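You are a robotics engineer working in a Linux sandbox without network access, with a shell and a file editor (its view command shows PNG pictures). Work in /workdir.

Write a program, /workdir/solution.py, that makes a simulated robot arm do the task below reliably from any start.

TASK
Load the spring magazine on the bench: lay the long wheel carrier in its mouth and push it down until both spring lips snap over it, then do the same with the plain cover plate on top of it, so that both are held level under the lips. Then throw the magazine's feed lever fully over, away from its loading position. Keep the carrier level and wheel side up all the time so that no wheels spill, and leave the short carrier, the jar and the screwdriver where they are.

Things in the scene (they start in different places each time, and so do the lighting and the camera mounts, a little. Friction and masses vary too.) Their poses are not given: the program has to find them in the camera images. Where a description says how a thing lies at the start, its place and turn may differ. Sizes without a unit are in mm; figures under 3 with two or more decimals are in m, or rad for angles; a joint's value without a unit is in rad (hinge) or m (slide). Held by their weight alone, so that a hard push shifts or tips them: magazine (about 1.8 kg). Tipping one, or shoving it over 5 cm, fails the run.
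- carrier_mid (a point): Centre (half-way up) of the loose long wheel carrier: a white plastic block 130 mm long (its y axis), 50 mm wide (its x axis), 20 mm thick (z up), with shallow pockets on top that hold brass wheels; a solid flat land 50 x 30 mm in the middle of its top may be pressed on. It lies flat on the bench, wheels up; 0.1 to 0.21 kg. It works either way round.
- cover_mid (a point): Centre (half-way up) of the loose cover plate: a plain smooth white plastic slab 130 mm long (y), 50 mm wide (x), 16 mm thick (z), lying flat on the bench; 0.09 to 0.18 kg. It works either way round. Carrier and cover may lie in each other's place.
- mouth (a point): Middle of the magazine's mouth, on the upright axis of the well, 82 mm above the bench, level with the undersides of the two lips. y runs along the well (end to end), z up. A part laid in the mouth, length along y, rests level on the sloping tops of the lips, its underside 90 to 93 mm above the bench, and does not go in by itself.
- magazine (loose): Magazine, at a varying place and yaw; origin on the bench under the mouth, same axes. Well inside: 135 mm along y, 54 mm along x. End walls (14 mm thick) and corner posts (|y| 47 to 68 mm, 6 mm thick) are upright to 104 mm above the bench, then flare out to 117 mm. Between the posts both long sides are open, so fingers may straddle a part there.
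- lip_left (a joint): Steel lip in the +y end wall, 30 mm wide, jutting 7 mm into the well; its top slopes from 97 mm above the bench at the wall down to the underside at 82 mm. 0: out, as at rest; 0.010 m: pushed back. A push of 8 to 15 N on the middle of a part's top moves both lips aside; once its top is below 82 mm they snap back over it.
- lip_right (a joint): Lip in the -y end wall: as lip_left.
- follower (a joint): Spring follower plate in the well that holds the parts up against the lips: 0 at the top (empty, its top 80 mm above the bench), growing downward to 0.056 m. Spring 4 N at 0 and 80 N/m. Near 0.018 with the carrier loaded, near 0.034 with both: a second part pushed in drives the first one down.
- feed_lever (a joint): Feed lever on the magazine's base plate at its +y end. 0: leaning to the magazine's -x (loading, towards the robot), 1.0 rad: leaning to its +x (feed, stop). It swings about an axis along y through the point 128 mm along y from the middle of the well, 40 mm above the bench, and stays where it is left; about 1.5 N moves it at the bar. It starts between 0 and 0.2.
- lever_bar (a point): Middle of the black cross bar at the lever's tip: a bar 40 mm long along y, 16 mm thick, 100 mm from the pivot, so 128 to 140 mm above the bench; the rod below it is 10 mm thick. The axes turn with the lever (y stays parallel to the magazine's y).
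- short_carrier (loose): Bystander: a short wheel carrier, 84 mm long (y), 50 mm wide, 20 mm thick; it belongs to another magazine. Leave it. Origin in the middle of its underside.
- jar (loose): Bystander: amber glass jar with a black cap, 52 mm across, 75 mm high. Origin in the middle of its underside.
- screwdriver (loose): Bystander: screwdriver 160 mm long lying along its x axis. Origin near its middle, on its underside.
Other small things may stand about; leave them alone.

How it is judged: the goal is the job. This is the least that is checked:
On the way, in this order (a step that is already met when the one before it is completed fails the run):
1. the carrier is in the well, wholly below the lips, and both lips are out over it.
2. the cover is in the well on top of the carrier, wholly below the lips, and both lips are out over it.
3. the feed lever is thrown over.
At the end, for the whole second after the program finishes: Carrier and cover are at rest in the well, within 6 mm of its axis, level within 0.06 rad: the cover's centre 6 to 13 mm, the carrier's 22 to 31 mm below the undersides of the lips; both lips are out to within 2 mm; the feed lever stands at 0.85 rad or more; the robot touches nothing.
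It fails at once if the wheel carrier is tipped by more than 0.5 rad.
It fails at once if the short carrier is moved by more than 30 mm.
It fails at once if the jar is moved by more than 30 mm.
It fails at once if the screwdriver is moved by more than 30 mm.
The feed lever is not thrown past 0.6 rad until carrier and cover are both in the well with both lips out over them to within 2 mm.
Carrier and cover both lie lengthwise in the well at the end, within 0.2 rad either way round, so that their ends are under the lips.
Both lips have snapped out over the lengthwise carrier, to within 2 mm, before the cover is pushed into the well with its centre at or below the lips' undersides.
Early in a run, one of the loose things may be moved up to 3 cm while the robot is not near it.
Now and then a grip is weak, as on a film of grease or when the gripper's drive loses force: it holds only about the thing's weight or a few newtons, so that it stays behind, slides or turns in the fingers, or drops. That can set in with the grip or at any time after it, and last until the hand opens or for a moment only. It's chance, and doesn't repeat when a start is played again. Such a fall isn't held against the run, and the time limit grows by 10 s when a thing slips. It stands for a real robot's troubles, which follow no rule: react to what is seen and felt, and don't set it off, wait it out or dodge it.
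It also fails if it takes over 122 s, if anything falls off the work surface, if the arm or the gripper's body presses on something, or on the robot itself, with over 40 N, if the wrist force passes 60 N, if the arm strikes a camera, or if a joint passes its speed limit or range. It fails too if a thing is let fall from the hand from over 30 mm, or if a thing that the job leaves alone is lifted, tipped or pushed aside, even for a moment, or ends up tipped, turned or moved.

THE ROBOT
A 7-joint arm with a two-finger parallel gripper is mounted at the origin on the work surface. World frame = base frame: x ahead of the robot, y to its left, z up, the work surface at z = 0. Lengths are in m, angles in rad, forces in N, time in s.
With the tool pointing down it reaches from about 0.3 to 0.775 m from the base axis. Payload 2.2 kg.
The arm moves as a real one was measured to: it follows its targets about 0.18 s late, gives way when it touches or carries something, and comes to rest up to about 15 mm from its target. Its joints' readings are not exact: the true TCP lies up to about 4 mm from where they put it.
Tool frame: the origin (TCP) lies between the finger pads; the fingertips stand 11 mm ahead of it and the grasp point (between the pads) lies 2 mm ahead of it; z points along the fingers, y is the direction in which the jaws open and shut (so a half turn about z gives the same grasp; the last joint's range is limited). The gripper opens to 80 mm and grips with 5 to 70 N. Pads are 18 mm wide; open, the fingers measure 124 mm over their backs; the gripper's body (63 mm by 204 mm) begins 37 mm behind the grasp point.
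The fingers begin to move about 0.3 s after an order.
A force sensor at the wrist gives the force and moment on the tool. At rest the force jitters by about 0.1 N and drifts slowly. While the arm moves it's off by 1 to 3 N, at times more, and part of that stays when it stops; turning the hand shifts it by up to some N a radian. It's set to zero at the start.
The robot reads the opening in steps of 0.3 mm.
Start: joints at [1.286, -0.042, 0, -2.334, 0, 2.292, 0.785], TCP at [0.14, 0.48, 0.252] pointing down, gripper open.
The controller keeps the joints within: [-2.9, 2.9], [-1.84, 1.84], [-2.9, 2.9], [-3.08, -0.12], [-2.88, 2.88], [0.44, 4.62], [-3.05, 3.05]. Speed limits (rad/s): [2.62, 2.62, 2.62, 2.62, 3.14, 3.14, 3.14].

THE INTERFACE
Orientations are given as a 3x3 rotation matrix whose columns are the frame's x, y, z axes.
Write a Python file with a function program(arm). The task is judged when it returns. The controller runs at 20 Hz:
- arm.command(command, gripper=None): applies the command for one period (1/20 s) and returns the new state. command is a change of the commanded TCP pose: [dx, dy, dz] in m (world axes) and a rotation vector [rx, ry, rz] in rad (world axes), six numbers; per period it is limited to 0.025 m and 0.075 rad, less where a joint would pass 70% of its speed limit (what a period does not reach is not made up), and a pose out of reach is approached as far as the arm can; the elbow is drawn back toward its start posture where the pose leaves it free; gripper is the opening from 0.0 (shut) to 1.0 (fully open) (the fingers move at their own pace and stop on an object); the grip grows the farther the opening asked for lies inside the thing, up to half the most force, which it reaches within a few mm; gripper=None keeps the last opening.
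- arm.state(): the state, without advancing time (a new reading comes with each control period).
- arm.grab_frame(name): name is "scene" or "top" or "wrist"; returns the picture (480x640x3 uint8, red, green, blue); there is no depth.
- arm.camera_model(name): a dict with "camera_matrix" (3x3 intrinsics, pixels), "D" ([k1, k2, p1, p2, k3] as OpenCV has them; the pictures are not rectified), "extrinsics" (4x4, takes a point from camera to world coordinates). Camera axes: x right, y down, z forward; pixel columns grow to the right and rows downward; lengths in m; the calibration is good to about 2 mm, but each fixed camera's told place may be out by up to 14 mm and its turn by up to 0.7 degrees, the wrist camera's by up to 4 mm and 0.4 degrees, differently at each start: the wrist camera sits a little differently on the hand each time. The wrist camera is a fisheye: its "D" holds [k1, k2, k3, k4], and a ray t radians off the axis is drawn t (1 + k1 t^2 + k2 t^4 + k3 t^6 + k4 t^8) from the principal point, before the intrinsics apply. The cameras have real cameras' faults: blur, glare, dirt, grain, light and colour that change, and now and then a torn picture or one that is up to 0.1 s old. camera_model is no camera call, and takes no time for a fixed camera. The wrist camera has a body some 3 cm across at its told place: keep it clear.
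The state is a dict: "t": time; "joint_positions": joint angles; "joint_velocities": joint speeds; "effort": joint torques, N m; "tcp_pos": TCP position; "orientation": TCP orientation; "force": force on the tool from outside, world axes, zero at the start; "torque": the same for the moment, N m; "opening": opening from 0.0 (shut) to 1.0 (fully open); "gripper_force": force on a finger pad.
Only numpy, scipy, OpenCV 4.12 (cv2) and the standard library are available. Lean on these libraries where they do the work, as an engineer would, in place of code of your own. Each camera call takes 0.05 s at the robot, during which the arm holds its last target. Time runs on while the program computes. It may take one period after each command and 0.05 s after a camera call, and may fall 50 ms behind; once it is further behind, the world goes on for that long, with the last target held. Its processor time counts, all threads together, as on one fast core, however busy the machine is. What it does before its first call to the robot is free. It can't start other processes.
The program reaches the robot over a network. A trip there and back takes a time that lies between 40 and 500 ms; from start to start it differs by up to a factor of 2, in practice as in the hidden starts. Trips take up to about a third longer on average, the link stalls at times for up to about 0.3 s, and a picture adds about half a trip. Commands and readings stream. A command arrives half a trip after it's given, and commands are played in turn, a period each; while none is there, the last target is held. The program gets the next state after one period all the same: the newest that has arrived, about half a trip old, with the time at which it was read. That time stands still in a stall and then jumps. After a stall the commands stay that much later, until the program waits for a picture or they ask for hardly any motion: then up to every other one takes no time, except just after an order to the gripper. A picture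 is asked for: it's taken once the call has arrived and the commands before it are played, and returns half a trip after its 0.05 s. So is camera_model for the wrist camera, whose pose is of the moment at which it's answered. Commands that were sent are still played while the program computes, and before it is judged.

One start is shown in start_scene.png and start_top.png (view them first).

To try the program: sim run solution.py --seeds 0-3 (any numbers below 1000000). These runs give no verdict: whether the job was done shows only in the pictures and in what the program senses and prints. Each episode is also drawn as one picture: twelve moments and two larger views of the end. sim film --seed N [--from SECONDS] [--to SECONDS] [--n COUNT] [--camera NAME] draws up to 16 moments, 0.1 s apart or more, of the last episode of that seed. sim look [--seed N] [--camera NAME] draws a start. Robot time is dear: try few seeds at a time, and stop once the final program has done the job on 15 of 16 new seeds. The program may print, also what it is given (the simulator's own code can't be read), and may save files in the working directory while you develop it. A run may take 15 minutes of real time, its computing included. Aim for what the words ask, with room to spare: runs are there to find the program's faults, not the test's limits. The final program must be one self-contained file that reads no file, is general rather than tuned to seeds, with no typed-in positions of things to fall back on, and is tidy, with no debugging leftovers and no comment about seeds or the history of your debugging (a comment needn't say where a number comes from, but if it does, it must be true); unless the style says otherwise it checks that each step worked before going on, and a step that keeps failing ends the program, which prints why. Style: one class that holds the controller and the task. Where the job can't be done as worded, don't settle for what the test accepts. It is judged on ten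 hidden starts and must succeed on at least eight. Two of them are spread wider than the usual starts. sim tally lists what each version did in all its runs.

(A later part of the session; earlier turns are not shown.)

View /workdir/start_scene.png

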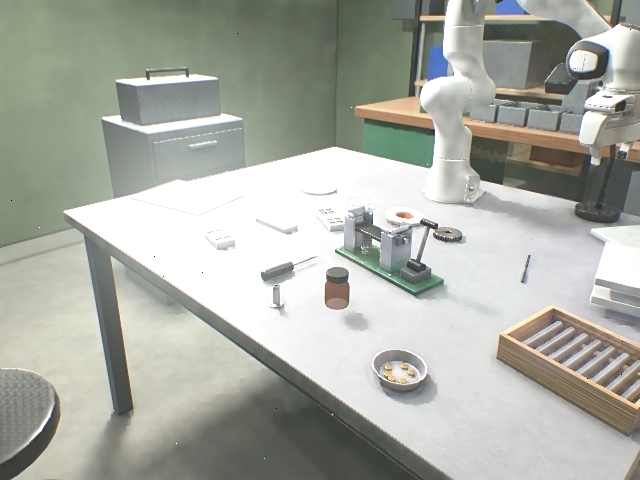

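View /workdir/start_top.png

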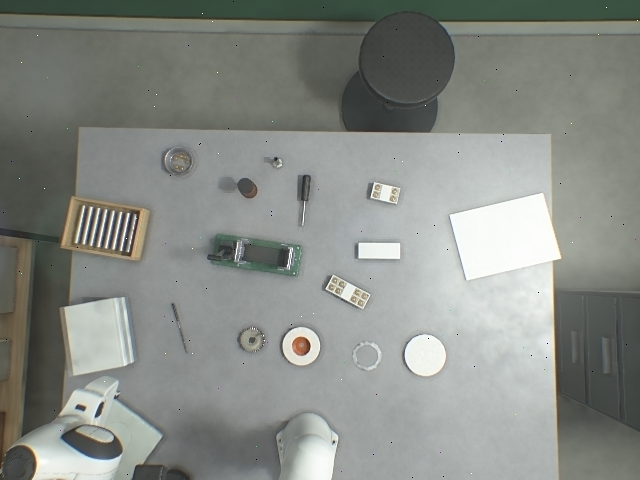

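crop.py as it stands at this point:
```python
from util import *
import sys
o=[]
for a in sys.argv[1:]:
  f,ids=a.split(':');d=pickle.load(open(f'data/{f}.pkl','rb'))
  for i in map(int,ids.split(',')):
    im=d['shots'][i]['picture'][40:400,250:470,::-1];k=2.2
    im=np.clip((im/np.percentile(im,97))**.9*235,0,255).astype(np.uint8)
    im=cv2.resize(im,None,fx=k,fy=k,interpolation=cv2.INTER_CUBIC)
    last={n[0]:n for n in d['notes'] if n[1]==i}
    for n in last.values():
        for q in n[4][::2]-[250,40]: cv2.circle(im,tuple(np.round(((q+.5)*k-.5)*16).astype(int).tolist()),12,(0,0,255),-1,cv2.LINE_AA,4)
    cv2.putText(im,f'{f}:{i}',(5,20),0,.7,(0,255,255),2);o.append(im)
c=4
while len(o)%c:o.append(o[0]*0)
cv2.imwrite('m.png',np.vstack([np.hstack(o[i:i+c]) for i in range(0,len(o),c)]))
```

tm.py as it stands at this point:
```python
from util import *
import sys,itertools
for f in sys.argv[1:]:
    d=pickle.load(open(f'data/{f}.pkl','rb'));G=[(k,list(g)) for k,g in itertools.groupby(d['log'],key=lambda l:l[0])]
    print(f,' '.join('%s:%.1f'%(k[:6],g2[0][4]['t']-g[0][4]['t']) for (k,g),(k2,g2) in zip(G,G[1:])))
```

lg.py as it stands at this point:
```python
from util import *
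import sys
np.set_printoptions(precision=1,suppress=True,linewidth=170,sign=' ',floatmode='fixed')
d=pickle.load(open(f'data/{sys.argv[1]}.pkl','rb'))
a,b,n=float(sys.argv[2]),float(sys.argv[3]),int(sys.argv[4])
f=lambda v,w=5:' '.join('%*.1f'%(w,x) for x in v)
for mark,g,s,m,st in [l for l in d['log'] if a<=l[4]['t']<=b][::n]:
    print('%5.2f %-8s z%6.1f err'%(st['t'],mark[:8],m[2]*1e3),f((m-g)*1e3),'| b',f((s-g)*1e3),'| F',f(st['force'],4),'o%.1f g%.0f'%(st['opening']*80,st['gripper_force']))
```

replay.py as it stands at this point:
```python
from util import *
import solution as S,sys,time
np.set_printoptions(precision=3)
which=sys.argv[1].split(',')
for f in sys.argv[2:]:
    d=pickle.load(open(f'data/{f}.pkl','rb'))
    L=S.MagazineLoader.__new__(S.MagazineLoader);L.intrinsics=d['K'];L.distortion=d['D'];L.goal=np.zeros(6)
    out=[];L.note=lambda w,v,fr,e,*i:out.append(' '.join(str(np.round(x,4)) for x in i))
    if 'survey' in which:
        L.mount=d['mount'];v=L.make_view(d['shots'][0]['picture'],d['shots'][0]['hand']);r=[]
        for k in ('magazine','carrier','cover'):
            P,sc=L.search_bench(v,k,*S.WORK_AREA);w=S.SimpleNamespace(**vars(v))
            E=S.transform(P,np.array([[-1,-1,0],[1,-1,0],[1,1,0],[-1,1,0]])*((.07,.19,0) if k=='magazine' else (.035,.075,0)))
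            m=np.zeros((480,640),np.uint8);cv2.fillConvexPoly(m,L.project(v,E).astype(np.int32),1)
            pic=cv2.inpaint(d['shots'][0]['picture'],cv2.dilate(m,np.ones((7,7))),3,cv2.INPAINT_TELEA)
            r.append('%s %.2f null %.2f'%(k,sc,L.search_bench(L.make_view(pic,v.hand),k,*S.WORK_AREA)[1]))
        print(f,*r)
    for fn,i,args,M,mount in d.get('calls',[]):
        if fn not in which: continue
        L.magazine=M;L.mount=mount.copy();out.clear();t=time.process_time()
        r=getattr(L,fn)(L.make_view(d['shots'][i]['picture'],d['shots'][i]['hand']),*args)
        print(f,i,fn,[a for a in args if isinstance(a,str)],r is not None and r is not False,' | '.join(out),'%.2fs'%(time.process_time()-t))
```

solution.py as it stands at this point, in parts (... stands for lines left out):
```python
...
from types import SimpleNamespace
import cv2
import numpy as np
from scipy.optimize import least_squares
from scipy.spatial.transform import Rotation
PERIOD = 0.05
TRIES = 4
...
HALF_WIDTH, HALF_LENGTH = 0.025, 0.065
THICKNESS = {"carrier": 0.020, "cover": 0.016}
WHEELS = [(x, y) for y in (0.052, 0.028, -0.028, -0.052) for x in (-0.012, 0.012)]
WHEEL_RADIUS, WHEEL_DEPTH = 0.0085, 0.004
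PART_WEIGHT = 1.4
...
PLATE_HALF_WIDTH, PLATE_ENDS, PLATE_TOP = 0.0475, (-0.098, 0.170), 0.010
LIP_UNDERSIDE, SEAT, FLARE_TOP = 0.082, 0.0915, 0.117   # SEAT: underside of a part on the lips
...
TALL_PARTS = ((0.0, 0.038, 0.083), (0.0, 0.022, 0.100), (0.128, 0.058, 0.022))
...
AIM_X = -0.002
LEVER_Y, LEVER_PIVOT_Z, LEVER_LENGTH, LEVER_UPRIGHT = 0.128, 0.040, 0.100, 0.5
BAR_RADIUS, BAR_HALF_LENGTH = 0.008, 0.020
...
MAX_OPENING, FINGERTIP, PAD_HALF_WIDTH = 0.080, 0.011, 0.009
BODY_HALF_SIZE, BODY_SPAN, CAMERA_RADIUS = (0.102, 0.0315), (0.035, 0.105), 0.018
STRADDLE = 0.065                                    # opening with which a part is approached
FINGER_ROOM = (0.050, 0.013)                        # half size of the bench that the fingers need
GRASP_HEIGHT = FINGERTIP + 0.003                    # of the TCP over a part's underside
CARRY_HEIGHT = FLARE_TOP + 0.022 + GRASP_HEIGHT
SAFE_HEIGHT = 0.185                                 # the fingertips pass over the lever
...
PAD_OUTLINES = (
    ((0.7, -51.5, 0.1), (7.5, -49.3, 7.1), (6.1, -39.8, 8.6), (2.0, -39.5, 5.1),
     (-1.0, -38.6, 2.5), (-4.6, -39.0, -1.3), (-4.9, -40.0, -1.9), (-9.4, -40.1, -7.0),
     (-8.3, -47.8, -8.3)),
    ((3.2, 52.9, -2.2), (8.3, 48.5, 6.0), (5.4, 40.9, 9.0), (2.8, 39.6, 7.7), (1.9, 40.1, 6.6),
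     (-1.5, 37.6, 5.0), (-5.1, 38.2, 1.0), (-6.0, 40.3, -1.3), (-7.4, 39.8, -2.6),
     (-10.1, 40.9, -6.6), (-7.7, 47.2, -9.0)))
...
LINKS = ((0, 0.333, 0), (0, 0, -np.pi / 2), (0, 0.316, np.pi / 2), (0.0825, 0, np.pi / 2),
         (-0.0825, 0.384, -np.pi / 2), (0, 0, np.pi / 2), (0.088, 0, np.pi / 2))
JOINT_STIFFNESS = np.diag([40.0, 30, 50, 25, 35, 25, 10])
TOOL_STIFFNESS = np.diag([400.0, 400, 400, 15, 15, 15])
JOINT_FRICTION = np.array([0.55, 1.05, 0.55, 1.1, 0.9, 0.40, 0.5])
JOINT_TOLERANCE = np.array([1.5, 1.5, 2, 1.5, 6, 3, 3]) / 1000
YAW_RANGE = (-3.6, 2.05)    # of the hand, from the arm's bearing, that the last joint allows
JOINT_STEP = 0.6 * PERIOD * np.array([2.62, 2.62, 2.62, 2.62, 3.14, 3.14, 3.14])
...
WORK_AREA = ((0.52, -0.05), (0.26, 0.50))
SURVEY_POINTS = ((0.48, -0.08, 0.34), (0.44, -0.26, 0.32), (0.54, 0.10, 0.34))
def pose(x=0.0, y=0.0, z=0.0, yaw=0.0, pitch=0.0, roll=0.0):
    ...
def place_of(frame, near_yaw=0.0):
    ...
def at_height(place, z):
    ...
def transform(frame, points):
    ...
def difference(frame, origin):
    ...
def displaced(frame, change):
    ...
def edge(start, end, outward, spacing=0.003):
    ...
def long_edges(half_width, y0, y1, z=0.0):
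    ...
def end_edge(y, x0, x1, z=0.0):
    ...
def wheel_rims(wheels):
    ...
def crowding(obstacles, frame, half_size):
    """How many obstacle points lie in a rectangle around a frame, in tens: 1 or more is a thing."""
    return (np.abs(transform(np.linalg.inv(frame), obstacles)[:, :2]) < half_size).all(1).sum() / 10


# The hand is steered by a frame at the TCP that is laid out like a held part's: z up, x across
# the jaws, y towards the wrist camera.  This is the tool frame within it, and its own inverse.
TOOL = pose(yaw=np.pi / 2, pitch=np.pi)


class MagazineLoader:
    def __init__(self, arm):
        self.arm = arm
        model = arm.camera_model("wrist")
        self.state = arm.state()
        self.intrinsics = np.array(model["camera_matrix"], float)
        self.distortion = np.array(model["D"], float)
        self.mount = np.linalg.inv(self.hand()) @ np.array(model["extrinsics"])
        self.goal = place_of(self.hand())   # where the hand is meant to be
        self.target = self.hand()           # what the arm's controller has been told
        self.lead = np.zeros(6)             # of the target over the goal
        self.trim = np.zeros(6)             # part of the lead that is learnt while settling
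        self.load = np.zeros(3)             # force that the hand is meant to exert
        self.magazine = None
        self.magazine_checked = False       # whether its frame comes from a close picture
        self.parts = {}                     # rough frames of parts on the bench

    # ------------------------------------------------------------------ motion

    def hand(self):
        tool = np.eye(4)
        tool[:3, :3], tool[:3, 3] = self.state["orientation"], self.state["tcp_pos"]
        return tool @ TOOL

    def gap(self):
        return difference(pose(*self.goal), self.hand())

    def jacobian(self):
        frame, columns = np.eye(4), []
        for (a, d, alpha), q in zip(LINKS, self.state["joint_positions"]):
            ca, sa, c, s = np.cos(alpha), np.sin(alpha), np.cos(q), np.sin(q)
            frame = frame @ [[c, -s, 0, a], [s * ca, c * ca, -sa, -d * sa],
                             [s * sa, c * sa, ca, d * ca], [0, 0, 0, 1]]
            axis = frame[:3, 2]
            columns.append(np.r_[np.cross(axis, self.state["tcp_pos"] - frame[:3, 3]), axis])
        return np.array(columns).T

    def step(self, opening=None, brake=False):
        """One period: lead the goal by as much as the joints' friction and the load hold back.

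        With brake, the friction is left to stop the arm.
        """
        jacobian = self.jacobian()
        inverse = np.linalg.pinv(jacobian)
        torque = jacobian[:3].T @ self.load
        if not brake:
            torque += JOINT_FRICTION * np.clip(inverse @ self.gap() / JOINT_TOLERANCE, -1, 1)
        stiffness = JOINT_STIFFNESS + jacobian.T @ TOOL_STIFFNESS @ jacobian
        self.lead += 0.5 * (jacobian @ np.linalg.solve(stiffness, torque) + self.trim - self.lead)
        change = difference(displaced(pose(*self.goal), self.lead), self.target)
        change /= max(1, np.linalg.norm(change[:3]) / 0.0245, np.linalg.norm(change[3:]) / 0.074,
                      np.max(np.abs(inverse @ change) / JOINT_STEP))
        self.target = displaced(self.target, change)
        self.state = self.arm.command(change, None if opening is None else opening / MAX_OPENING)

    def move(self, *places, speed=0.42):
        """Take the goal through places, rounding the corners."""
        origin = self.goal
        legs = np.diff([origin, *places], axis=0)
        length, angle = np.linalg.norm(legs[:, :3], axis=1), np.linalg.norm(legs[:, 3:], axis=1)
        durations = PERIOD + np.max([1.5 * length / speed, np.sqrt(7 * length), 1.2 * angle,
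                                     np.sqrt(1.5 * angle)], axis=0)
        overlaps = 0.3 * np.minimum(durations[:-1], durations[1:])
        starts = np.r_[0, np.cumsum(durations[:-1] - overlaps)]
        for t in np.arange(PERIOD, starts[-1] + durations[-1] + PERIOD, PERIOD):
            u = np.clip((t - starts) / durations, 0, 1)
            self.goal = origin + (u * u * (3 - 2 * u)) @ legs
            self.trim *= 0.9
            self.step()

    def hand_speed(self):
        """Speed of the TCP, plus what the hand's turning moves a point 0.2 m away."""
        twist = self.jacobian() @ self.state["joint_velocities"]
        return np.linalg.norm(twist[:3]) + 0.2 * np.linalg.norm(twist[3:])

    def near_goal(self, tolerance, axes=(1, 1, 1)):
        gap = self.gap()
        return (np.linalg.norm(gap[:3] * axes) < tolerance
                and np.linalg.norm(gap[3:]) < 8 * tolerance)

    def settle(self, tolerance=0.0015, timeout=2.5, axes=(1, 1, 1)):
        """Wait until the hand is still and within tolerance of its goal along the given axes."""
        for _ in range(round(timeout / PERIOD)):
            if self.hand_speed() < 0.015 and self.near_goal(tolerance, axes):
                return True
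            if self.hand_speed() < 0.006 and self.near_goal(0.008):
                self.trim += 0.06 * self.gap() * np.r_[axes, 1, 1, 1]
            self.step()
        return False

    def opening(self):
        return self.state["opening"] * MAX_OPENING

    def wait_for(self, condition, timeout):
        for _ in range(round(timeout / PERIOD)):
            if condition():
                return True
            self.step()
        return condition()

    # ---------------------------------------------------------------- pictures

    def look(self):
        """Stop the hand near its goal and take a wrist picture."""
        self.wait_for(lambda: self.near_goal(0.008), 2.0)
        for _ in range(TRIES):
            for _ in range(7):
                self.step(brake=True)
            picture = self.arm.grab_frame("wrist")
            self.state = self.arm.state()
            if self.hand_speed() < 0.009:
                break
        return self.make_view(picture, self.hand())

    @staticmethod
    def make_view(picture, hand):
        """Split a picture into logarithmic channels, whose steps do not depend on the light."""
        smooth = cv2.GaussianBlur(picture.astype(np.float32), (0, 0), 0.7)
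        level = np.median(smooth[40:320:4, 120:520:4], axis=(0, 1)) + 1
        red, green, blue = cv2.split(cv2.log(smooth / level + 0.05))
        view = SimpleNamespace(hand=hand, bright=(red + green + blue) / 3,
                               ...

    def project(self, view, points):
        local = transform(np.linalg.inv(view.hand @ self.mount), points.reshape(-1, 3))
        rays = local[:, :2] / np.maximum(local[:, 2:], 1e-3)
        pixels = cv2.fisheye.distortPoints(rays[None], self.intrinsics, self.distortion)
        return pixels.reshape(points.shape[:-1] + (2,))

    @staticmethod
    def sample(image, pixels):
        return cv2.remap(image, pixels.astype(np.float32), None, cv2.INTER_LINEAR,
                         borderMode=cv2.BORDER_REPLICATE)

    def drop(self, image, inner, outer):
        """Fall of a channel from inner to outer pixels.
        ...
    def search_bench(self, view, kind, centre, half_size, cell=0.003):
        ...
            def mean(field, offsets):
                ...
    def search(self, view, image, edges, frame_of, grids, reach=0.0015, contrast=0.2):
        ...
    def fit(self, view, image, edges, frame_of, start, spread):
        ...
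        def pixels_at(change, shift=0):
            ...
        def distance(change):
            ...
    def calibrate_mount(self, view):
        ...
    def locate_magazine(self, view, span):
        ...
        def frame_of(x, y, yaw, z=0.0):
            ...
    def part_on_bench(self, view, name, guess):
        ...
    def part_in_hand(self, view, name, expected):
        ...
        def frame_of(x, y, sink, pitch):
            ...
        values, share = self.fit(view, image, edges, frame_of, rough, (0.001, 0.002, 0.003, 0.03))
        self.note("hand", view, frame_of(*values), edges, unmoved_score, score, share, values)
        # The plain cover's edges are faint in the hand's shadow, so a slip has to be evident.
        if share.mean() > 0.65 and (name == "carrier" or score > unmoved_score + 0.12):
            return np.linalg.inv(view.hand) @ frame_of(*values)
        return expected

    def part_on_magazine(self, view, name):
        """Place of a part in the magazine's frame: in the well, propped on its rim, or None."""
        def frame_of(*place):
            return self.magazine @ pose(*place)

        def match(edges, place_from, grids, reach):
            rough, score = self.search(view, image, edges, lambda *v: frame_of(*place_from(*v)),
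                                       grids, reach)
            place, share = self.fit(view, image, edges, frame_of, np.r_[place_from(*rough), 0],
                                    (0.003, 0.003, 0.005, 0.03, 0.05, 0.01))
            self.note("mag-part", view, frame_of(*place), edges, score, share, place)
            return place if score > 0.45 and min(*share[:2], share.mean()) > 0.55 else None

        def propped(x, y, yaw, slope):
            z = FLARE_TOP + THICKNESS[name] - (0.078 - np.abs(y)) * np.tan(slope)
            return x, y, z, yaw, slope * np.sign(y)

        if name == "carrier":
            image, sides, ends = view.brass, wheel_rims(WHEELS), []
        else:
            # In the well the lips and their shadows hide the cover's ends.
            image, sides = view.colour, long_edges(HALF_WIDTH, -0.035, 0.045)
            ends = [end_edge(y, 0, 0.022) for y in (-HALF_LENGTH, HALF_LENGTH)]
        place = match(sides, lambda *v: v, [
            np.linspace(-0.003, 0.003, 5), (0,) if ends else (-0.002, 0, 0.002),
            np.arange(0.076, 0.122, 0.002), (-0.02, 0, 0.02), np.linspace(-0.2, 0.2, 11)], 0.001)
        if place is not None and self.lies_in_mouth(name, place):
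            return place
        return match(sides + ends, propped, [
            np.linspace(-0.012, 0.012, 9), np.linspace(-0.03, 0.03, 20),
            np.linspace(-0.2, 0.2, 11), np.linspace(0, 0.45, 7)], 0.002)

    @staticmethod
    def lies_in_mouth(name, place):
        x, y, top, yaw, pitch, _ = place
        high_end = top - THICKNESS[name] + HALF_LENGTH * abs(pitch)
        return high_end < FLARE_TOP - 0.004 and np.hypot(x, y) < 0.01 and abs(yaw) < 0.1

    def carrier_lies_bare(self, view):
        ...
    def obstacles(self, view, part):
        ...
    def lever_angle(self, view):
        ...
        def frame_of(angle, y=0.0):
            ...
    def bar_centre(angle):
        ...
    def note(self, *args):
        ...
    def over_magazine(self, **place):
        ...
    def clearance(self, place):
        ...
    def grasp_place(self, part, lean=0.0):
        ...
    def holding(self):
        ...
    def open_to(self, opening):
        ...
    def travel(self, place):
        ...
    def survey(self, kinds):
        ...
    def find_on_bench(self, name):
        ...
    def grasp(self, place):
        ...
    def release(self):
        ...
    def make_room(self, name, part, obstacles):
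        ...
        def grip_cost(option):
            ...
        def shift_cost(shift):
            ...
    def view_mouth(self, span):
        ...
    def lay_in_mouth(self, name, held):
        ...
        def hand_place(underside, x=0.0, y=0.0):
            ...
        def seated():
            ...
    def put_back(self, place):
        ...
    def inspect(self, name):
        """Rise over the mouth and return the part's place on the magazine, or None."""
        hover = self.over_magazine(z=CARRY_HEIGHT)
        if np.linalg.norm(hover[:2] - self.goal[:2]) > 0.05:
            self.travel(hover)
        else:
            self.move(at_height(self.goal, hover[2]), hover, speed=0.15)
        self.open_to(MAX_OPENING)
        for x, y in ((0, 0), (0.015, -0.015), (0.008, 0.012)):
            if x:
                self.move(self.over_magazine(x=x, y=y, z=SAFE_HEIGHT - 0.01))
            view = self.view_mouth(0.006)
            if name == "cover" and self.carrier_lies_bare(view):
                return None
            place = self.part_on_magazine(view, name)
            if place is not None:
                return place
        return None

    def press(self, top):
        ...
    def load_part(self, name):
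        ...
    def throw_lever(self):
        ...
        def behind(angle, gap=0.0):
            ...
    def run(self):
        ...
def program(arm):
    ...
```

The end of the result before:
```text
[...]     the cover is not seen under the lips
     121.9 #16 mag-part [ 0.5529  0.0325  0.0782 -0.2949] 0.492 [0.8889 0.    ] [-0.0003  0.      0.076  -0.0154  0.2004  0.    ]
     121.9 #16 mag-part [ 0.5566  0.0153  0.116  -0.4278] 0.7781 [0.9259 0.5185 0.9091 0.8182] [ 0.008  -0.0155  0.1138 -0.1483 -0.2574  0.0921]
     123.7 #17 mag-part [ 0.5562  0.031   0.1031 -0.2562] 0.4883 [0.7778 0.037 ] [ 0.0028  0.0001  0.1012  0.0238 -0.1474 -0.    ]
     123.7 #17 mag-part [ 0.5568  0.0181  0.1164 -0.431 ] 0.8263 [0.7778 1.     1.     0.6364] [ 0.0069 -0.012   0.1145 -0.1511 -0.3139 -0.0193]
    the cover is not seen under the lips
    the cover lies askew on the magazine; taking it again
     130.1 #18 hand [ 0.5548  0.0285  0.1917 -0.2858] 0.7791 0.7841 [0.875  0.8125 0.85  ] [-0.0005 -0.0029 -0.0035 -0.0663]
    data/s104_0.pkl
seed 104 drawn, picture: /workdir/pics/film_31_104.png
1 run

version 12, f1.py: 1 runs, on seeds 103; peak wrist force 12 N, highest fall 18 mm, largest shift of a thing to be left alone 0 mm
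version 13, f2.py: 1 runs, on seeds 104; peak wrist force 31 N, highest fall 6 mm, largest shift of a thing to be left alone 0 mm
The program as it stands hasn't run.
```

```bash
cd /workdir && python3 crop.py s104_0:13,14,16 s103_0:7; python3 tm.py s104_0 | tail -30; python3 lg.py s104_0 88 98 6
```

View /workdir/m.png

```text
s104_0 survey:2.5 look:1.9 find_o:1.8 look:1.0 grasp:4.2 load_p:2.8 look:1.0 view_m:0.4 look:1.2 lay_in:8.6 look:1.1 view_m:0.4 look:1.1 lay_in:8.4 put_ba:5.1 releas:0.8 put_ba:0.9 find_o:1.7 look:1.2 grasp:3.7 load_p:2.8 look:1.2 view_m:0.4 look:1.1 lay_in:2.5 releas:0.8 inspec:1.6 look:1.0 press:4.2 inspec:2.3 look:0.9 find_o:2.9 look:1.0 grasp:4.1 load_p:2.6 look:1.5 lay_in:3.1 releas:0.7 inspec:1.6 look:1.0 press:8.4 inspec:2.2 look:0.6 press:7.5 inspec:2.2 look:0.8 press:9.6 inspec:2.3 look:0.9 inspec:0.5 look:1.2 load_p:0.0 grasp:4.1 load_p:1.2 look:1.1
88.03 press    z 153.5 err   0.1  -0.2  -1.6  -4.3  -1.5   1.7 | b  -6.4  -1.1   2.8  13.2  14.1   0.7 | F  0.3  0.1  0.2 o78.5 g0
88.33 press    z 154.3 err   0.3  -0.3  -0.9  -4.1   0.6   1.1 | b  -6.4  -1.0   2.7  17.5   1.5  -3.8 | F  0.2  0.1  0.3 o50.4 g0
88.63 press    z 154.3 err   0.3  -0.2  -0.9  -3.4  -0.1   0.8 | b  -6.5  -0.6   2.8  15.5   1.7  -3.7 | F  0.4 -0.0 -0.0 o20.6 g0
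88.93 press    z 154.2 err   0.5   0.6   1.5  -1.8  -1.0   0.6 | b  -4.0  -1.7  -1.0  16.4   7.7  -3.6 | F  0.0  0.3  0.2 o0.5 g0
89.23 press    z 154.2 err   2.0  -0.4  20.6  -4.7  -1.5   0.4 | b  -1.6  -1.4  -4.5  18.4   4.3  -5.3 | F  0.4  0.3  0.5 o0.5 g0
89.53 press    z 141.5 err   1.0  -1.0  11.5  -4.6   0.1  -2.1 | b  -1.6  -0.1  -4.5  16.0   2.4  -6.3 | F  0.0  0.1 -0.0 o0.5 g0
89.83 press    z 126.9 err   0.3   0.3  -3.2  -2.4  -0.3   0.2 | b  -4.6  -1.1   1.8  16.6   3.9  -0.1 | F -0.2 -0.4  1.6 o0.5 g1
90.13 press    z 127.1 err   0.6   0.3   7.5  -2.1  -0.3  -1.3 | b  -1.8  -1.6  -4.0  16.4   6.7  -4.8 | F -0.4  0.1  0.4 o0.5 g0
90.42 press    z 126.3 err   0.9   0.2  17.3  -2.4   0.3  -2.9 | b  -1.4  -1.2  -4.4  13.7   3.1  -6.1 | F -1.6  0.2  4.5 o0.5 g2
90.72 press    z 122.2 err   2.2   1.0  23.7  -1.2   3.1 -10.3 | b   1.9  -1.2  -4.3  10.7  -0.8  -4.4 | F -0.9  0.7  6.1 o0.5 g3
91.03 press    z 114.1 err   3.3   2.8  26.1   2.0   5.0 -16.4 | b   5.7  -2.2  -4.3  12.7   0.9  -0.5 | F  0.6  1.8  7.7 o0.5 g4
91.33 press    z 106.3 err   3.9   4.2  19.6   4.4   6.2 -18.1 | b   5.2  -2.5  -7.0  15.4   2.1   3.0 | F  0.9  3.5  8.2 o0.5 g4
91.62 press    z 100.1 err   4.7   5.0  13.5   5.4   5.7 -15.4 | b  -2.6  -3.0  -9.9  15.3   3.8   0.6 | F  0.2  4.2  9.2 o0.5 g5
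91.93 press    z  99.3 err   4.9   5.1  12.7   5.6   5.8 -15.3 | b  -4.0  -3.0 -13.0  15.1   3.3   3.4 | F -1.1  3.9 11.3 o0.5 g6
92.19 press    z  99.2 err   4.9   5.1  12.5   5.7   5.9 -15.6 | b  -4.8  -3.1 -16.1  15.1   2.3   6.6 | F -1.2  3.7 12.7 o0.5 g6
92.53 press    z  99.0 err   4.8   5.1  12.4   5.6   5.9 -15.6 | b  -5.6  -3.1 -19.2  15.1   1.3   9.8 | F -1.7  3.9 14.8 o0.5 g7
92.83 press    z  98.9 err   4.8   5.1  12.2   5.6   5.9 -15.4 | b  -6.4  -3.2 -22.3  15.1   0.3  13.0 | F -1.8  3.7 16.6 o0.5 g8
93.12 press    z  98.7 err   4.7   5.1  12.1   5.7   5.8 -15.2 | b  -7.2  -3.3 -25.5  15.1  -0.6  16.2 | F -1.7  3.6 18.3 o0.5 g9
93.40 press    z  98.6 err   4.7   5.1  12.0   5.7   5.8 -15.1 | b  -8.0  -3.3 -28.6  15.1  -1.6  19.4 | F -1.9  3.7 19.7 o0.5 g9
93.72 press    z  98.5 err   4.6   5.1  11.9   5.6   5.7 -14.9 | b  -8.8  -3.4 -31.7  15.1  -2.6  22.5 | F -2.2  3.7 21.7 o0.5 g10
94.02 press    z  98.4 err   4.6   5.1  11.7   5.6   5.7 -14.7 | b  -9.5  -3.4 -34.8  15.1  -3.6  25.7 | F -2.5  3.6 23.1 o0.5 g11
94.33 press    z  98.3 err   4.6   5.1  11.6   5.6   5.6 -14.6 | b -10.3  -3.5 -37.9  15.2  -4.5  28.9 | F -2.6  3.5 25.1 o0.5 g11
94.62 press    z  98.2 err   4.5   5.1  11.5   5.6   5.6 -14.4 | b -11.1  -3.5 -41.0  15.2  -5.5  32.1 | F -2.5  3.4 26.9 o0.5 g12
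94.92 press    z  98.1 err   4.5   5.1  11.4   5.7   5.5 -14.3 | b -11.4  -3.5 -42.2  15.2  -5.9  33.3 | F -2.7  3.5 28.4 o0.5 g13
95.23 press    z  98.0 err   4.5   5.1  11.4   5.7   5.5 -14.2 | b -11.4  -3.5 -42.2  15.2  -5.9  33.3 | F -3.0  3.5 29.1 o0.5 g13
95.50 press    z  98.0 err   4.5   5.1  11.4   5.7   5.5 -14.2 | b -11.4  -3.5 -42.2  15.2  -5.9  33.3 | F -3.0  3.6 29.5 o0.5 g13
95.84 press    z  98.0 err   4.5   5.1  11.4   5.7   5.5 -14.2 | b -11.4  -3.5 -42.2  15.2  -5.9  33.3 | F -3.1  3.5 29.4 o0.5 g13
96.09 inspect  z  98.0 err   4.5   5.1 -13.2   5.7   5.5 -14.2 | b  -5.5  -3.0   2.7  12.8   5.5   4.5 | F -2.9  3.6 29.4 o0.5 g13
96.42 inspect  z 101.6 err   5.0   5.0 -47.2   5.5   5.8 -16.0 | b  -5.9  -1.7   4.3   9.6  13.1   6.6 | F -0.6  3.0  4.0 o0.5 g3
96.71 inspect  z 132.9 err   2.7  -0.5 -22.7  -3.3  -1.3 -11.2 | b  -6.0  -1.1   4.1   9.9  15.2   6.7 | F  0.1 -0.0  0.2 o0.5 g0
97.03 inspect  z 158.7 err   1.6  -0.8   3.0  -6.0   0.7 -10.5 | b   3.0  -0.6   0.9  11.7  10.8  14.8 | F -0.0  0.1  0.4 o0.5 g0
97.34 inspect  z 158.4 err   0.6  -0.8   2.8  -5.4  -0.3  -5.9 | b   5.3  -0.2  -2.5  14.3   6.3  15.5 | F  0.1  0.1  0.1 o3.1 g0
97.63 inspect  z 155.4 err   0.1  -0.9  -0.2  -4.8  -2.2  -0.4 | b   3.7  -0.3  -2.6  14.4   8.7   8.2 | F -0.3  0.2  0.2 o30.9 g0
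97.92 inspect  z 154.2 err   0.4  -0.8  -1.5  -4.6  -2.7   1.1 | b  -5.4  -0.8   3.0  14.5  12.1  -2.7 | F  0.0  0.1  0.2 o59.2 g0
```

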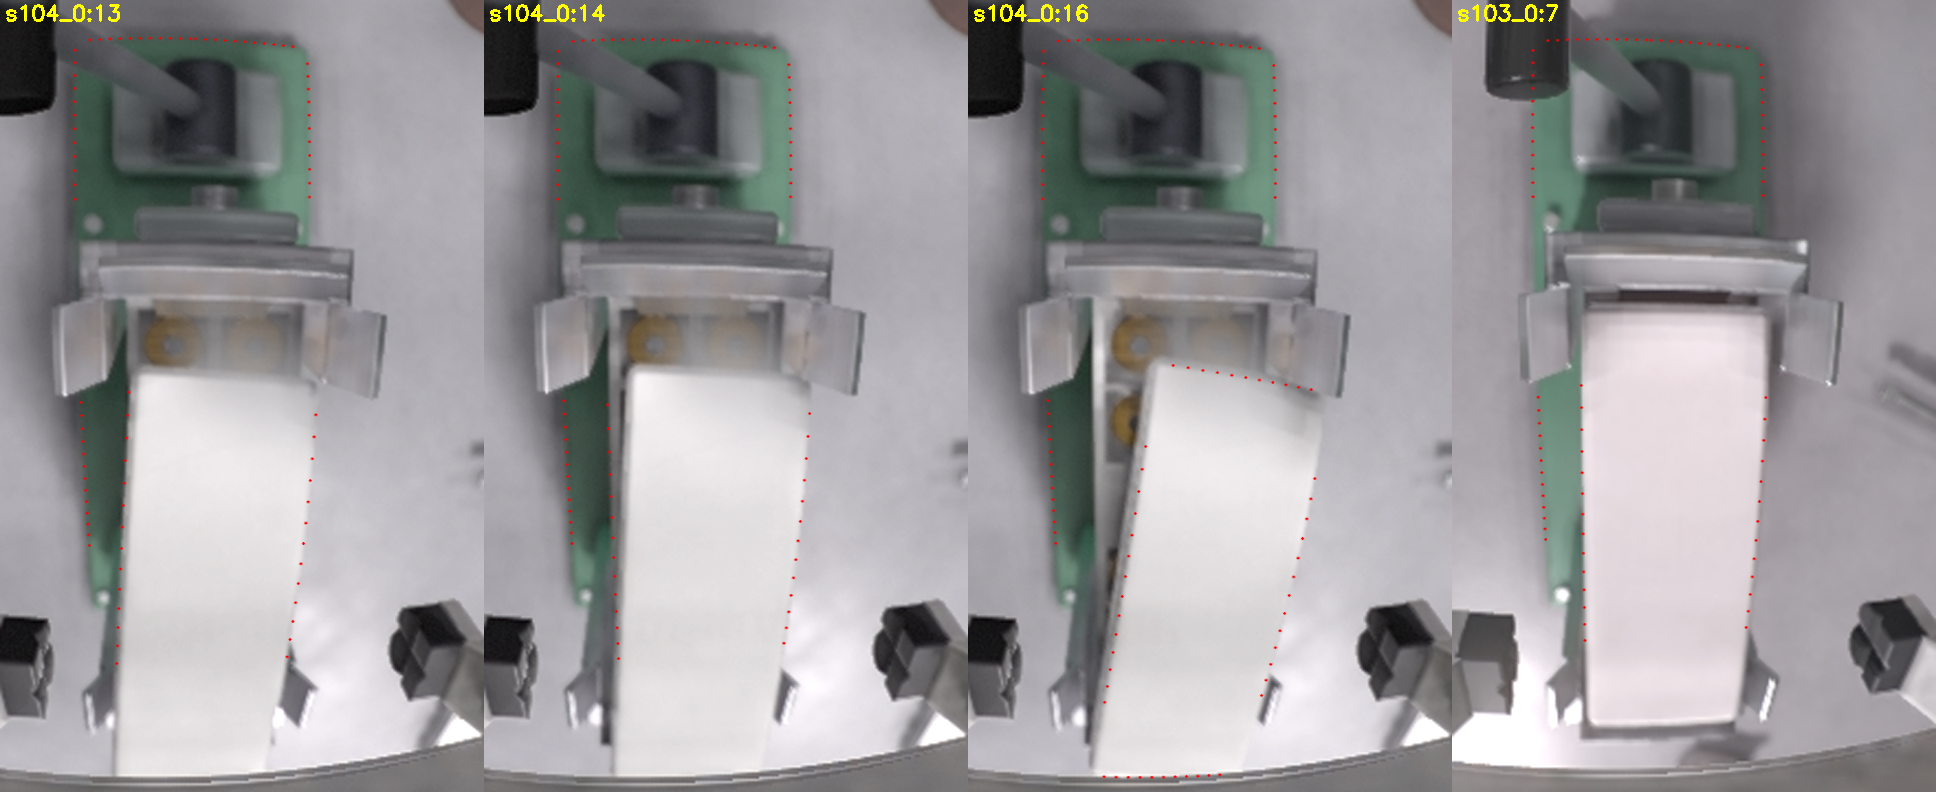

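```bash
cd /workdir && cp solution.py v4.py && python3 - <<'E'
s=open('solution.py').read()
def between(a,b,new):
    global s
    i=s.index(a);j=s.index(b,i)
    s=s[:i]+new+s[j:]
between('    def part_on_magazine','    @staticmethod\n    def lies_in_mouth','''    def part_on_magazine(self, view, name):
        """Place of a part in the magazine's frame: in the well, propped on its rim, or None."""
        def frame_of(*place):
            return self.magazine @ pose(*place)

        def match(edges, place_from, grids, reach):
            rough, _ = self.search(view, image, edges, lambda *v: frame_of(*place_from(*v)),
                                   grids, reach)
            place, share = self.fit(view, image, edges, frame_of, np.r_[place_from(*rough), 0],
                                    (0.003, 0.003, 0.005, 0.03, 0.05, 0.01))
            _, score = self.search(view, image, edges, frame_of, place[:, None], 0.001)
            self.note("mag-part", view, frame_of(*place), edges, score, share, place)
            return (score, place) if score > 0.45 and min(*share[:3], share.mean()) > 0.55 else (0, None)

        def propped(x, y, yaw, slope):
            z = FLARE_TOP + THICKNESS[name] - (0.078 - np.abs(y)) * np.tan(slope)
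            return x, y, z, yaw, slope * np.sign(y)

        if name == "carrier":
            image, sides, end = view.brass, wheel_rims(WHEELS), []
        else:
            # In the well the lips and their shadows hide the cover's ends.
            image, sides = view.colour, long_edges(HALF_WIDTH, -0.035, 0.045)
            end = [end_edge(HALF_LENGTH, 0, 0.022)]
        score, place = match(sides, lambda *v: v, [
            np.linspace(-0.003, 0.003, 5), (0,) if end else (-0.002, 0, 0.002),
            np.arange(0.076, 0.122, 0.002), (-0.02, 0, 0.02), np.linspace(-0.2, 0.2, 11)], 0.001)
        rim_score, rim_place = match(sides + end, propped, [
            np.linspace(-0.012, 0.012, 9), np.linspace(-0.036, 0.036, 24),
            np.linspace(-0.2, 0.2, 11), np.linspace(0, 0.45, 7)], 0.002)
        return place if score >= rim_score else rim_place

''')
open('solution.py','w').write(s)
E
python3 replay.py part_on_magazine $(ls data | grep -E '^s[0-9]+_[0-9]+.pkl' | sed 's/.pkl//' | grep -v -E 's13_0|s31_1|s18_1') 2>&1 | sed 's/part_on_magazine//; s/  */ /g'
```

```text
s101_0 3 ['carrier'] False 0.0156 [0.188 0.125 0. 0.062 0. 0.25 0.25 0. ] [-0. 0.001 0.101 0.01 -0.084 0.001] | 0.0659 [0.125 0.125 0. 0.062 0.188 0.062 0.25 0.25 ] [-0.006 -0.002 0.118 -0.052 -0.232 0.002] 2.15s
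s101_0 4 ['carrier'] False 0.0465 [0.125 0.062 0.125 0.062 0.062 0.188 0.375 0.125] [ 0.001 -0. 0.116 0.03 0.18 -0. ] | 0.0727 [0.062 0.125 0. 0.062 0.25 0.188 0.125 0.25 ] [ 0.011 -0.005 0.135 -0.175 -0.023 -0.003] 2.43s
s101_0 5 ['carrier'] False 0.0656 [0.062 0.25 0.125 0. 0.125 0.062 0.312 0.188] [-0.001 0.002 0.127 0.054 -0.168 0.007] | 0.0657 [0.25 0.125 0. 0.062 0.312 0.062 0.438 0.375] [ 0.009 0.004 0.134 -0.175 -0.092 0.003] 2.49s
s101_0 10 ['carrier'] True 0.867 [0.875 0.938 0.938 0.812 0.625 0.5 0.562 0.562] [-0.002 -0. 0.113 0.004 -0.006 -0.008] | 0.8674 [0.938 0.938 0.938 0.812 0.625 0.5 0.562 0.625] [-0.002 -0. 0.113 0.004 -0.005 -0.007] 2.27s
s101_0 11 ['carrier'] True 0.9304 [1. 1. 1. 1. 0.562 0.688 0.938 0.938] [ 0.001 -0.001 0.081 -0.002 -0.022 -0.007] | 0.3906 [0.062 0.375 0.438 0.375 0.125 0. 0.562 0.562] [-0.003 0.012 0.105 0.071 0.453 -0.01 ] 2.13s
s101_0 14 ['cover'] True 0.9328 [1. 1.] [-0. 0. 0.106 -0.007 0.058 0. ] | 0.9515 [1. 1. 1.] [-0. 0.001 0.107 -0.005 0.063 0.064] 1.01s
s101_0 15 ['cover'] True 0.8708 [1. 0.889] [ 0.001 0. 0.081 -0.002 0.047 0. ] | 0.7154 [0.741 0.815 0.955] [-0.009 0.012 0.114 -0.004 0.025 0.001] 0.93s
s102_0 3 ['carrier'] True 0.1307 [0.312 0.188 0.125 0.25 0.062 0.188 0.062 0.25 ] [ 0.003 0.002 0.091 -0.014 0.035 -0.002] | 0.7503 [1. 0.938 1. 0.938 0.938 0.812 0.75 0.688] [ 0.006 0.013 0.118 0.069 0.302 -0.036] 1.97s
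s102_0 5 ['carrier'] True 0.8899 [0.938 1. 1. 0.812 0.625 0.5 0.75 0.562] [-0.001 -0.001 0.111 0.009 -0.023 -0.053] | 0.8902 [0.938 1. 1. 0.812 0.625 0.5 0.688 0.562] [-0.001 -0.001 0.111 0.01 -0.022 -0.049] 2.23s
s102_0 6 ['carrier'] True 0.8821 [0.938 1. 0.938 1. 0.812 0.438 1. 1. ] [ 0.002 -0. 0.08 -0.001 -0.003 -0.024] | 0.8825 [0.75 0.875 0.875 0.875 0.75 0.562 0.938 1. ] [ 0.002 -0. 0.081 0.001 0.003 -0.025] 2.20s
s102_0 9 ['cover'] True 0.8437 [1. 0.926] [ 0.001 -0. 0.104 0.002 -0.002 -0. ] | 0.8593 [1. 0.926 1. ] [ 0.001 -0.001 0.104 0.004 0.03 0.004] 1.08s
s102_0 10 ['cover'] True 0.9353 [1. 1.] [ 0.001 -0. 0.08 0.003 0.017 -0. ] | 0.7297 [0.815 1. 0.909] [-0.009 0.012 0.115 0.004 0.025 0.001] 0.92s
s103_0 3 ['carrier'] True 0.8281 [0.938 0.938 0.812 0.812 0.312 0.562 0.688 0.938] [-0.003 0.002 0.112 -0.008 0.029 0.009] | 0.8271 [0.875 0.938 0.75 0.75 0.188 0.625 0.625 0.938] [-0.003 0.002 0.112 -0.008 0.029 0.017] 2.01s
s103_0 4 ['carrier'] True 0.8692 [0.938 1. 0.812 0.875 1. 1. 1. 1. ] [ 0.001 -0. 0.08 -0.002 -0.018 -0.007] | 0.8429 [0.188 0.125 0.625 0.562 0.75 0.812 1. 1. ] [-0. 0.002 0.086 0.006 0.035 0. ] 2.33s
s103_0 7 ['cover'] True 0.9451 [1. 1.] [-0. 0. 0.105 -0. -0.166 -0. ] | 0.9429 [1. 0.963 1. ] [-0. -0.002 0.105 0.002 -0.166 -0.001] 1.05s
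s103_0 8 ['cover'] True 0.9216 [1. 1.] [ 0.001 -0. 0.081 0.001 0.04 -0. ] | 0.7822 [0.741 0.963 1. ] [-0.009 0.018 0.116 -0.002 0.011 -0. ] 1.02s
s104_0 9 ['carrier'] True 0.8568 [1. 1. 0.875 0.938 0.562 0.625 0.688 0.625] [-0.002 -0.001 0.111 -0.003 -0.023 -0.048] | 0.8547 [1. 1. 0.938 0.938 0.625 0.625 0.562 0.5 ] [-0.002 -0.001 0.112 -0.002 -0.021 -0.034] 2.20s
s104_0 10 ['carrier'] True 0.8564 [0.875 1. 0.875 1. 0.812 0.438 0.875 1. ] [ 0.001 -0. 0.081 -0.001 -0.006 -0.014] | 0.8557 [0.438 0.5 0.75 0.812 0.688 0.562 0.938 1. ] [ 0.001 -0. 0.082 0.003 0.006 -0.007] 2.20s
s104_0 13 ['cover'] True 0.7214 [0.926 0.778] [-0.001 0. 0.109 -0.059 -0.274 -0. ] | 0.761 [0.852 0.741 0.682] [-0.002 -0.013 0.114 -0.064 -0.303 0.002] 0.87s
s104_0 14 ['cover'] True 0.6739 [0.704 0.63 ] [ 0.002 0. 0.113 0.019 -0.069 -0. ] | 0.7187 [0.704 0.667 0.409] [ 0.003 -0.013 0.114 -0.051 -0.314 0. ] 0.86s
s104_0 15 ['cover'] True 0.5997 [0.667 0.556] [ 0.002 -0. 0.119 0.015 -0.014 -0. ] | 0.7179 [0.926 0.667 0.818] [ 0.004 -0.015 0.116 -0.095 -0.32 -0. ] 0.86s
s104_0 16 ['cover'] True 0.4916 [0.889 0. ] [-0. 0. 0.076 -0.015 0.2 0. ] | 0.6764 [0.741 0.667 0.773] [ 0.009 -0.016 0.111 -0.158 -0.321 -0.001] 0.96s
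s104_0 17 ['cover'] True 0.4846 [0.778 0.037] [ 0.003 0. 0.101 0.024 -0.147 -0. ] | 0.7956 [0.815 1. 0.591] [ 0.007 -0.013 0.115 -0.143 -0.274 0.001] 0.85s
s11_0 3 ['carrier'] True 0.7999 [0.875 0.938 1. 0.812 0.625 0.5 0.688 0.688] [-0.002 0.001 0.114 -0.004 0.017 -0.03 ] | 0.8005 [1. 0.875 0.875 0.75 0.625 0.5 0.812 0.688] [-0.002 0.001 0.114 -0.004 0.018 -0.035] 1.89s
s11_0 4 ['carrier'] True 0.89 [0.938 0.938 0.875 0.938 1. 0.625 0.938 1. ] [ 0.001 -0.001 0.082 0. -0.023 -0.034] | 0.8856 [0.625 0.688 0.875 0.938 1. 0.875 1. 0.938] [ 0.001 -0. 0.083 0.004 -0.008 -0.009] 1.86s
s11_0 7 ['cover'] True 0.8408 [1. 0.926] [ 0. -0. 0.086 -0. -0.011 0. ] | 0.7163 [0.778 0.593 0.955] [-0.009 0.012 0.117 -0.003 -0.01 0.001] 0.95s
s11_0 8 ['cover'] True 0.977 [1. 1.] [ 0. 0. 0.088 0. -0.001 0. ] | 0.8694 [0.889 1. 1. ] [-0.004 0.012 0.118 -0.002 -0.037 -0.002] 0.97s
s11_0 12 ['cover'] True 0.89 [1. 0.963] [-0.002 -0. 0.107 -0.005 0.009 -0. ] | 0.9148 [1. 0.963 1. ] [-0.002 -0.002 0.107 -0.005 0.012 0.004] 0.91s
s11_0 13 ['cover'] True 0.9455 [1. 1.] [ 0. 0. 0.082 -0.001 0.03 0. ] | 0.6272 [0.407 1. 0.227] [-0.006 0.021 0.106 0.144 0.455 0.004] 0.95s
s21_0 3 ['carrier'] True 0.8381 [0.812 0.688 0.812 0.875 0.562 0.438 0.562 0.562] [-0.002 0.001 0.112 0.001 -0.001 -0.016] | 0.8333 [0.938 0.625 0.812 0.812 0.625 0.438 0.5 0.562] [-0.002 0.001 0.112 0. 0.008 -0.008] 2.06s
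s21_0 4 ['carrier'] True 0.8552 [0.938 0.938 0.875 0.875 0.375 0.125 0.875 0.812] [ 0. 0. 0.08 -0.005 -0.017 -0.046] | 0.3673 [0.188 0.375 0.25 0.438 0.25 0. 0.312 0.562] [-0.003 0.012 0.105 0.077 0.456 -0.015] 2.18s
s21_0 7 ['cover'] True 0.8955 [1. 0.926] [-0.002 0. 0.104 -0.012 0.015 0. ] | 0.9168 [1. 0.778 1. ] [-0.002 -0.001 0.105 -0.006 -0.025 0.003] 0.98s
s21_0 8 ['cover'] True 0.8745 [1. 0.926] [ 0. 0. 0.08 -0.003 0.035 0. ] | 0.7005 [0.778 0.852 0.591] [-0.01 0.001 0.112 -0.012 0.065 0.002] 0.90s
s31_0 4 ['carrier'] True 0.8545 [0.875 0.812 0.812 1. 0.688 0.625 0.688 0.625] [ 0. -0.001 0.111 -0.004 -0.014 -0.033] | 0.8553 [0.875 0.875 0.875 1. 0.688 0.5 0.625 0.625] [ 0. -0.001 0.111 -0.004 -0.016 -0.029] 1.96s
s31_0 5 ['carrier'] True 0.8313 [1. 1. 0.875 1. 1. 1. 1. 0.938] [ 0.001 -0.001 0.08 -0.003 -0.018 -0.025] | 0.8308 [1. 1. 0.875 1. 1. 1. 1. 0.938] [ 0.001 -0.001 0.08 -0.003 -0.017 -0.016] 2.24s
s31_0 13 ['cover'] True 0.8627 [1. 1.] [-0. -0. 0.106 -0.002 0.027 0. ] | 0.7233 [0.667 1. 0.909] [-0.009 0.013 0.13 -0.003 0.025 0.001] 0.99s
s31_0 14 ['cover'] True 0.7903 [1. 1.] [ 0. -0. 0.08 0. 0.042 -0. ] | 0.6172 [0.407 1. 0.545] [-0.009 0.017 0.107 0.114 0.386 -0.106] 1.01s
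s31_2 3 ['carrier'] True 0.845 [0.938 0.812 0.938 1. 0.562 0.562 0.688 0.5 ] [-0.001 0.001 0.111 -0.002 -0.004 -0.015] | 0.8435 [0.938 0.875 0.938 1. 0.625 0.5 0.75 0.438] [-0.001 0.001 0.111 -0.001 -0.004 -0.014] 1.95s
s31_2 4 ['carrier'] True 0.8266 [1. 0.938 0.875 1. 1. 1. 1. 0.938] [ 0.001 -0. 0.08 -0.001 -0.016 -0.026] | 0.8271 [0.938 0.938 0.875 1. 1. 1. 1. 0.938] [ 0.001 -0. 0.08 -0.001 -0.011 -0.023] 2.44s
s31_2 8 ['cover'] True 0.8478 [1. 1.] [-0.001 -0. 0.106 0.002 -0.016 0. ] | 0.7569 [0.444 1. 0.682] [-0.009 0.012 0.128 0.004 -0.009 -0. ] 1.11s
s31_2 9 ['cover'] True 0.7836 [1. 1.] [ 0. -0. 0.08 -0.003 0.03 0. ] | 0.6232 [0.37 1. 0.773] [-0.009 0.018 0.108 0.121 0.407 -0.292] 1.04s
s31_2 10 ['cover'] True 0.8914 [1. 1.] [ 0. 0. 0.082 -0.001 0.04 -0. ] | 0.8314 [0.889 1. 1. ] [-0.005 0.013 0.116 -0.004 -0.007 -0.002] 1.06s
s39_0 4 ['carrier'] True 0.7728 [0.812 0.938 1. 0.875 0.562 0.562 0.562 0.625] [ 0.001 0. 0.113 -0.006 -0.025 -0.004] | 0.7734 [0.875 1. 0.938 0.875 0.562 0.562 0.625 0.625] [ 0.001 0. 0.113 -0.005 -0.025 -0.007] 2.04s
s39_0 5 ['carrier'] True 0.8439 [1. 0.938 0.812 0.812 0.312 0.188 0.938 0.938] [ 0.002 -0.001 0.081 -0. -0.016 -0.007] | 0.579 [0.25 0.062 0.25 0.5 0.25 0.625 0.5 0.938] [-0.002 0.007 0.103 0.034 0.18 -0.003] 1.97s
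s39_0 9 ['cover'] True 0.9283 [1. 1.] [ 0.001 0. 0.105 -0. 0.007 0. ] | 0.9469 [1. 1. 1.] [ 0.001 -0.001 0.105 0.001 0.008 0.003] 0.97s
s39_0 10 ['cover'] True 0.9179 [1. 0.963] [ 0.001 -0. 0.08 0.002 0.046 -0. ] | 0.8016 [0.741 0.741 0.909] [-0.009 0.013 0.114 0.012 0.107 -0.005] 1.02s
s45_0 5 ['carrier'] True 0.7161 [0.875 1. 0.938 1. 1. 0.625 1. 0.812] [ 0. 0. 0.111 0.003 0.011 -0.039] | 0.7164 [0.875 0.938 0.938 1. 1. 0.625 1. 0.75 ] [ 0. 0. 0.111 0.002 0.01 -0.037] 2.35s
s45_0 6 ['carrier'] True 0.8051 [0.875 1. 0.875 0.938 1. 1. 1. 1. ] [ 0.002 -0.001 0.08 -0.001 -0.004 -0.003] | 0.748 [0.25 0.625 0.25 0.812 1. 0.562 0.25 0.188] [0.002 0.001 0.084 0.016 0.07 0.002] 2.38s
s45_0 9 ['cover'] True 0.7833 [0.852 1. ] [ 0.001 -0. 0.102 0.016 0.082 -0. ] | 0.7501 [0.852 0.593 0.773] [ 0.001 0.004 0.102 0.011 0.097 -0.005] 1.02s
s45_0 10 ['cover'] True 0.9359 [1. 1.] [ 0.001 0. 0.081 -0.002 -0.004 -0. ] | 0.708 [0.333 0.963 0.455] [-0.01 0.018 0.119 0.053 0.192 -0.007] 0.96s
s45_0 11 ['cover'] True 0.9133 [1. 1.] [ 0.001 -0. 0.08 0. -0.002 -0. ] | 0.7063 [0.333 0.963 0.455] [-0.01 0.018 0.119 0.049 0.168 -0.007] 0.86s
s45_0 12 ['cover'] True 0.8968 [1. 1.] [ 0.001 -0. 0.081 0.003 0.01 -0. ] | 0.6789 [0.37 0.963 0.364] [-0.01 0.018 0.118 0.052 0.172 -0.005] 0.94s
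s47_0 4 ['carrier'] True 0.8415 [0.938 0.938 0.938 1. 0.688 0.625 0.75 0.625] [-0.002 0. 0.111 0.002 0.008 -0.049] | 0.8411 [0.875 0.875 1. 1. 0.625 0.625 0.75 0.625] [-0.002 0.001 0.111 0.003 0.01 -0.043] 2.09s
s47_0 5 ['carrier'] True 0.8207 [1. 1. 0.938 0.875 0.875 1. 1. 1. ] [ 0.001 -0. 0.08 -0. -0.005 -0.029] | 0.7839 [0.5 0.875 0.5 0.938 0.875 0.688 0.312 0.125] [0.001 0. 0.081 0.007 0.039 0.008] 2.14s
s47_0 8 ['cover'] True 0.939 [1. 1.] [-0.001 0. 0.104 0.003 -0.009 -0. ] | 0.9581 [1. 1. 1.] [-0.001 0.013 0.104 0. -0.008 0. ] 0.99s
s47_0 9 ['cover'] True 0.9242 [1. 1.] [ 0.001 -0. 0.08 0.013 0.042 -0. ] | 0.7044 [0.815 0.963 0.955] [-0.009 0.012 0.115 0.006 0.024 -0.001] 0.93s
s47_1 4 ['carrier'] True 0.8407 [1. 0.938 1. 0.875 0.688 0.625 0.812 0.5 ] [-0.002 0.001 0.111 0.003 0.01 -0.043] | 0.84 [0.875 0.875 0.938 0.875 0.625 0.625 0.75 0.5 ] [-0.002 0.001 0.111 0.003 0.01 -0.04 ] 2.11s
s47_1 5 ['carrier'] True 0.8169 [1. 1. 1. 0.938 0.875 1. 1. 1. ] [ 0.001 -0. 0.08 -0. -0.007 -0.017] | 0.7852 [0.5 0.75 0.438 0.938 1. 0.562 0.562 0.188] [0.001 0. 0.081 0.009 0.036 0.018] 2.22s
s47_1 8 ['cover'] True 0.9345 [1. 1.] [-0.002 -0. 0.105 -0.001 0. -0. ] | 0.9594 [1. 0.963 1. ] [-0.002 0.012 0.104 -0.004 0.003 0. ] 0.94s
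s47_1 9 ['cover'] True 0.9189 [1. 0.963] [ 0.001 -0. 0.08 0.013 0.038 -0. ] | 0.7131 [0.889 0.481 0.955] [-0.009 0.013 0.114 -0.001 0.061 0.001] 0.98s
s72_0 5 ['carrier'] True 0.9064 [0.875 0.812 0.75 0.75 0.75 0.812 0.625 0.5 ] [ 0. -0.001 0.112 -0.008 0.013 -0.002] | 0.9057 [1. 0.812 0.75 0.688 0.812 0.812 0.688 0.5 ] [ 0. -0.001 0.112 -0.007 0.015 -0.002] 2.08s
s72_0 6 ['carrier'] True 0.9343 [0.812 0.875 0.875 0.875 1. 0.938 0.75 0.812] [ 0.002 -0.002 0.081 0.003 -0.008 -0.016] | 0.4725 [0.25 0.062 0.562 0.312 0.312 0.375 0.562 0.312] [-0.002 0.011 0.112 0.031 0.254 0. ] 2.20s
s72_0 10 ['cover'] True 0.9465 [1. 1.] [-0. -0. 0.105 -0.007 0.012 -0. ] | 0.7845 [0.593 0.852 0.455] [-0.003 0. 0.114 -0.104 -0.267 0.002] 0.94s
s72_0 11 ['cover'] True 0.9818 [1. 1.] [ 0.001 -0. 0.082 -0.002 0.011 -0. ] | 0.7582 [0.593 1. 0.955] [-0.009 0.015 0.115 0.006 0.032 -0.001] 0.99s
s80_0 3 ['carrier'] True 0.8317 [0.875 0.938 0.688 0.875 0.5 0.625 0.562 0.688] [-0.002 0.001 0.112 -0.009 -0.024 0.009] | 0.8297 [0.875 1. 0.688 0.938 0.5 0.688 0.5 0.688] [-0.002 0.001 0.112 -0.01 -0.023 0.011] 2.20s
s80_0 4 ['carrier'] True 0.9222 [1. 1. 0.812 0.875 1. 1. 1. 0.875] [ 0.001 -0. 0.08 -0.004 -0.037 0.004] | 0.4559 [0.062 0.062 0.562 0.188 0.25 0.375 0.562 0.375] [-0.002 0.012 0.111 0.02 0.245 0.004] 1.82s
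s80_0 8 ['cover'] True 0.9444 [1. 1.] [-0.002 0. 0.106 -0.001 -0.009 -0. ] | 0.7543 [0.333 1. 0.864] [-0.005 0.004 0.112 0.073 0.245 -0.187] 0.94s
s80_0 9 ['cover'] True 0.9851 [1. 1.] [-0. 0. 0.083 -0.002 -0.011 -0. ] | 0.755 [0.518 1. 0.909] [-0.01 0.014 0.116 0.054 0.188 -0.264] 0.90s
```

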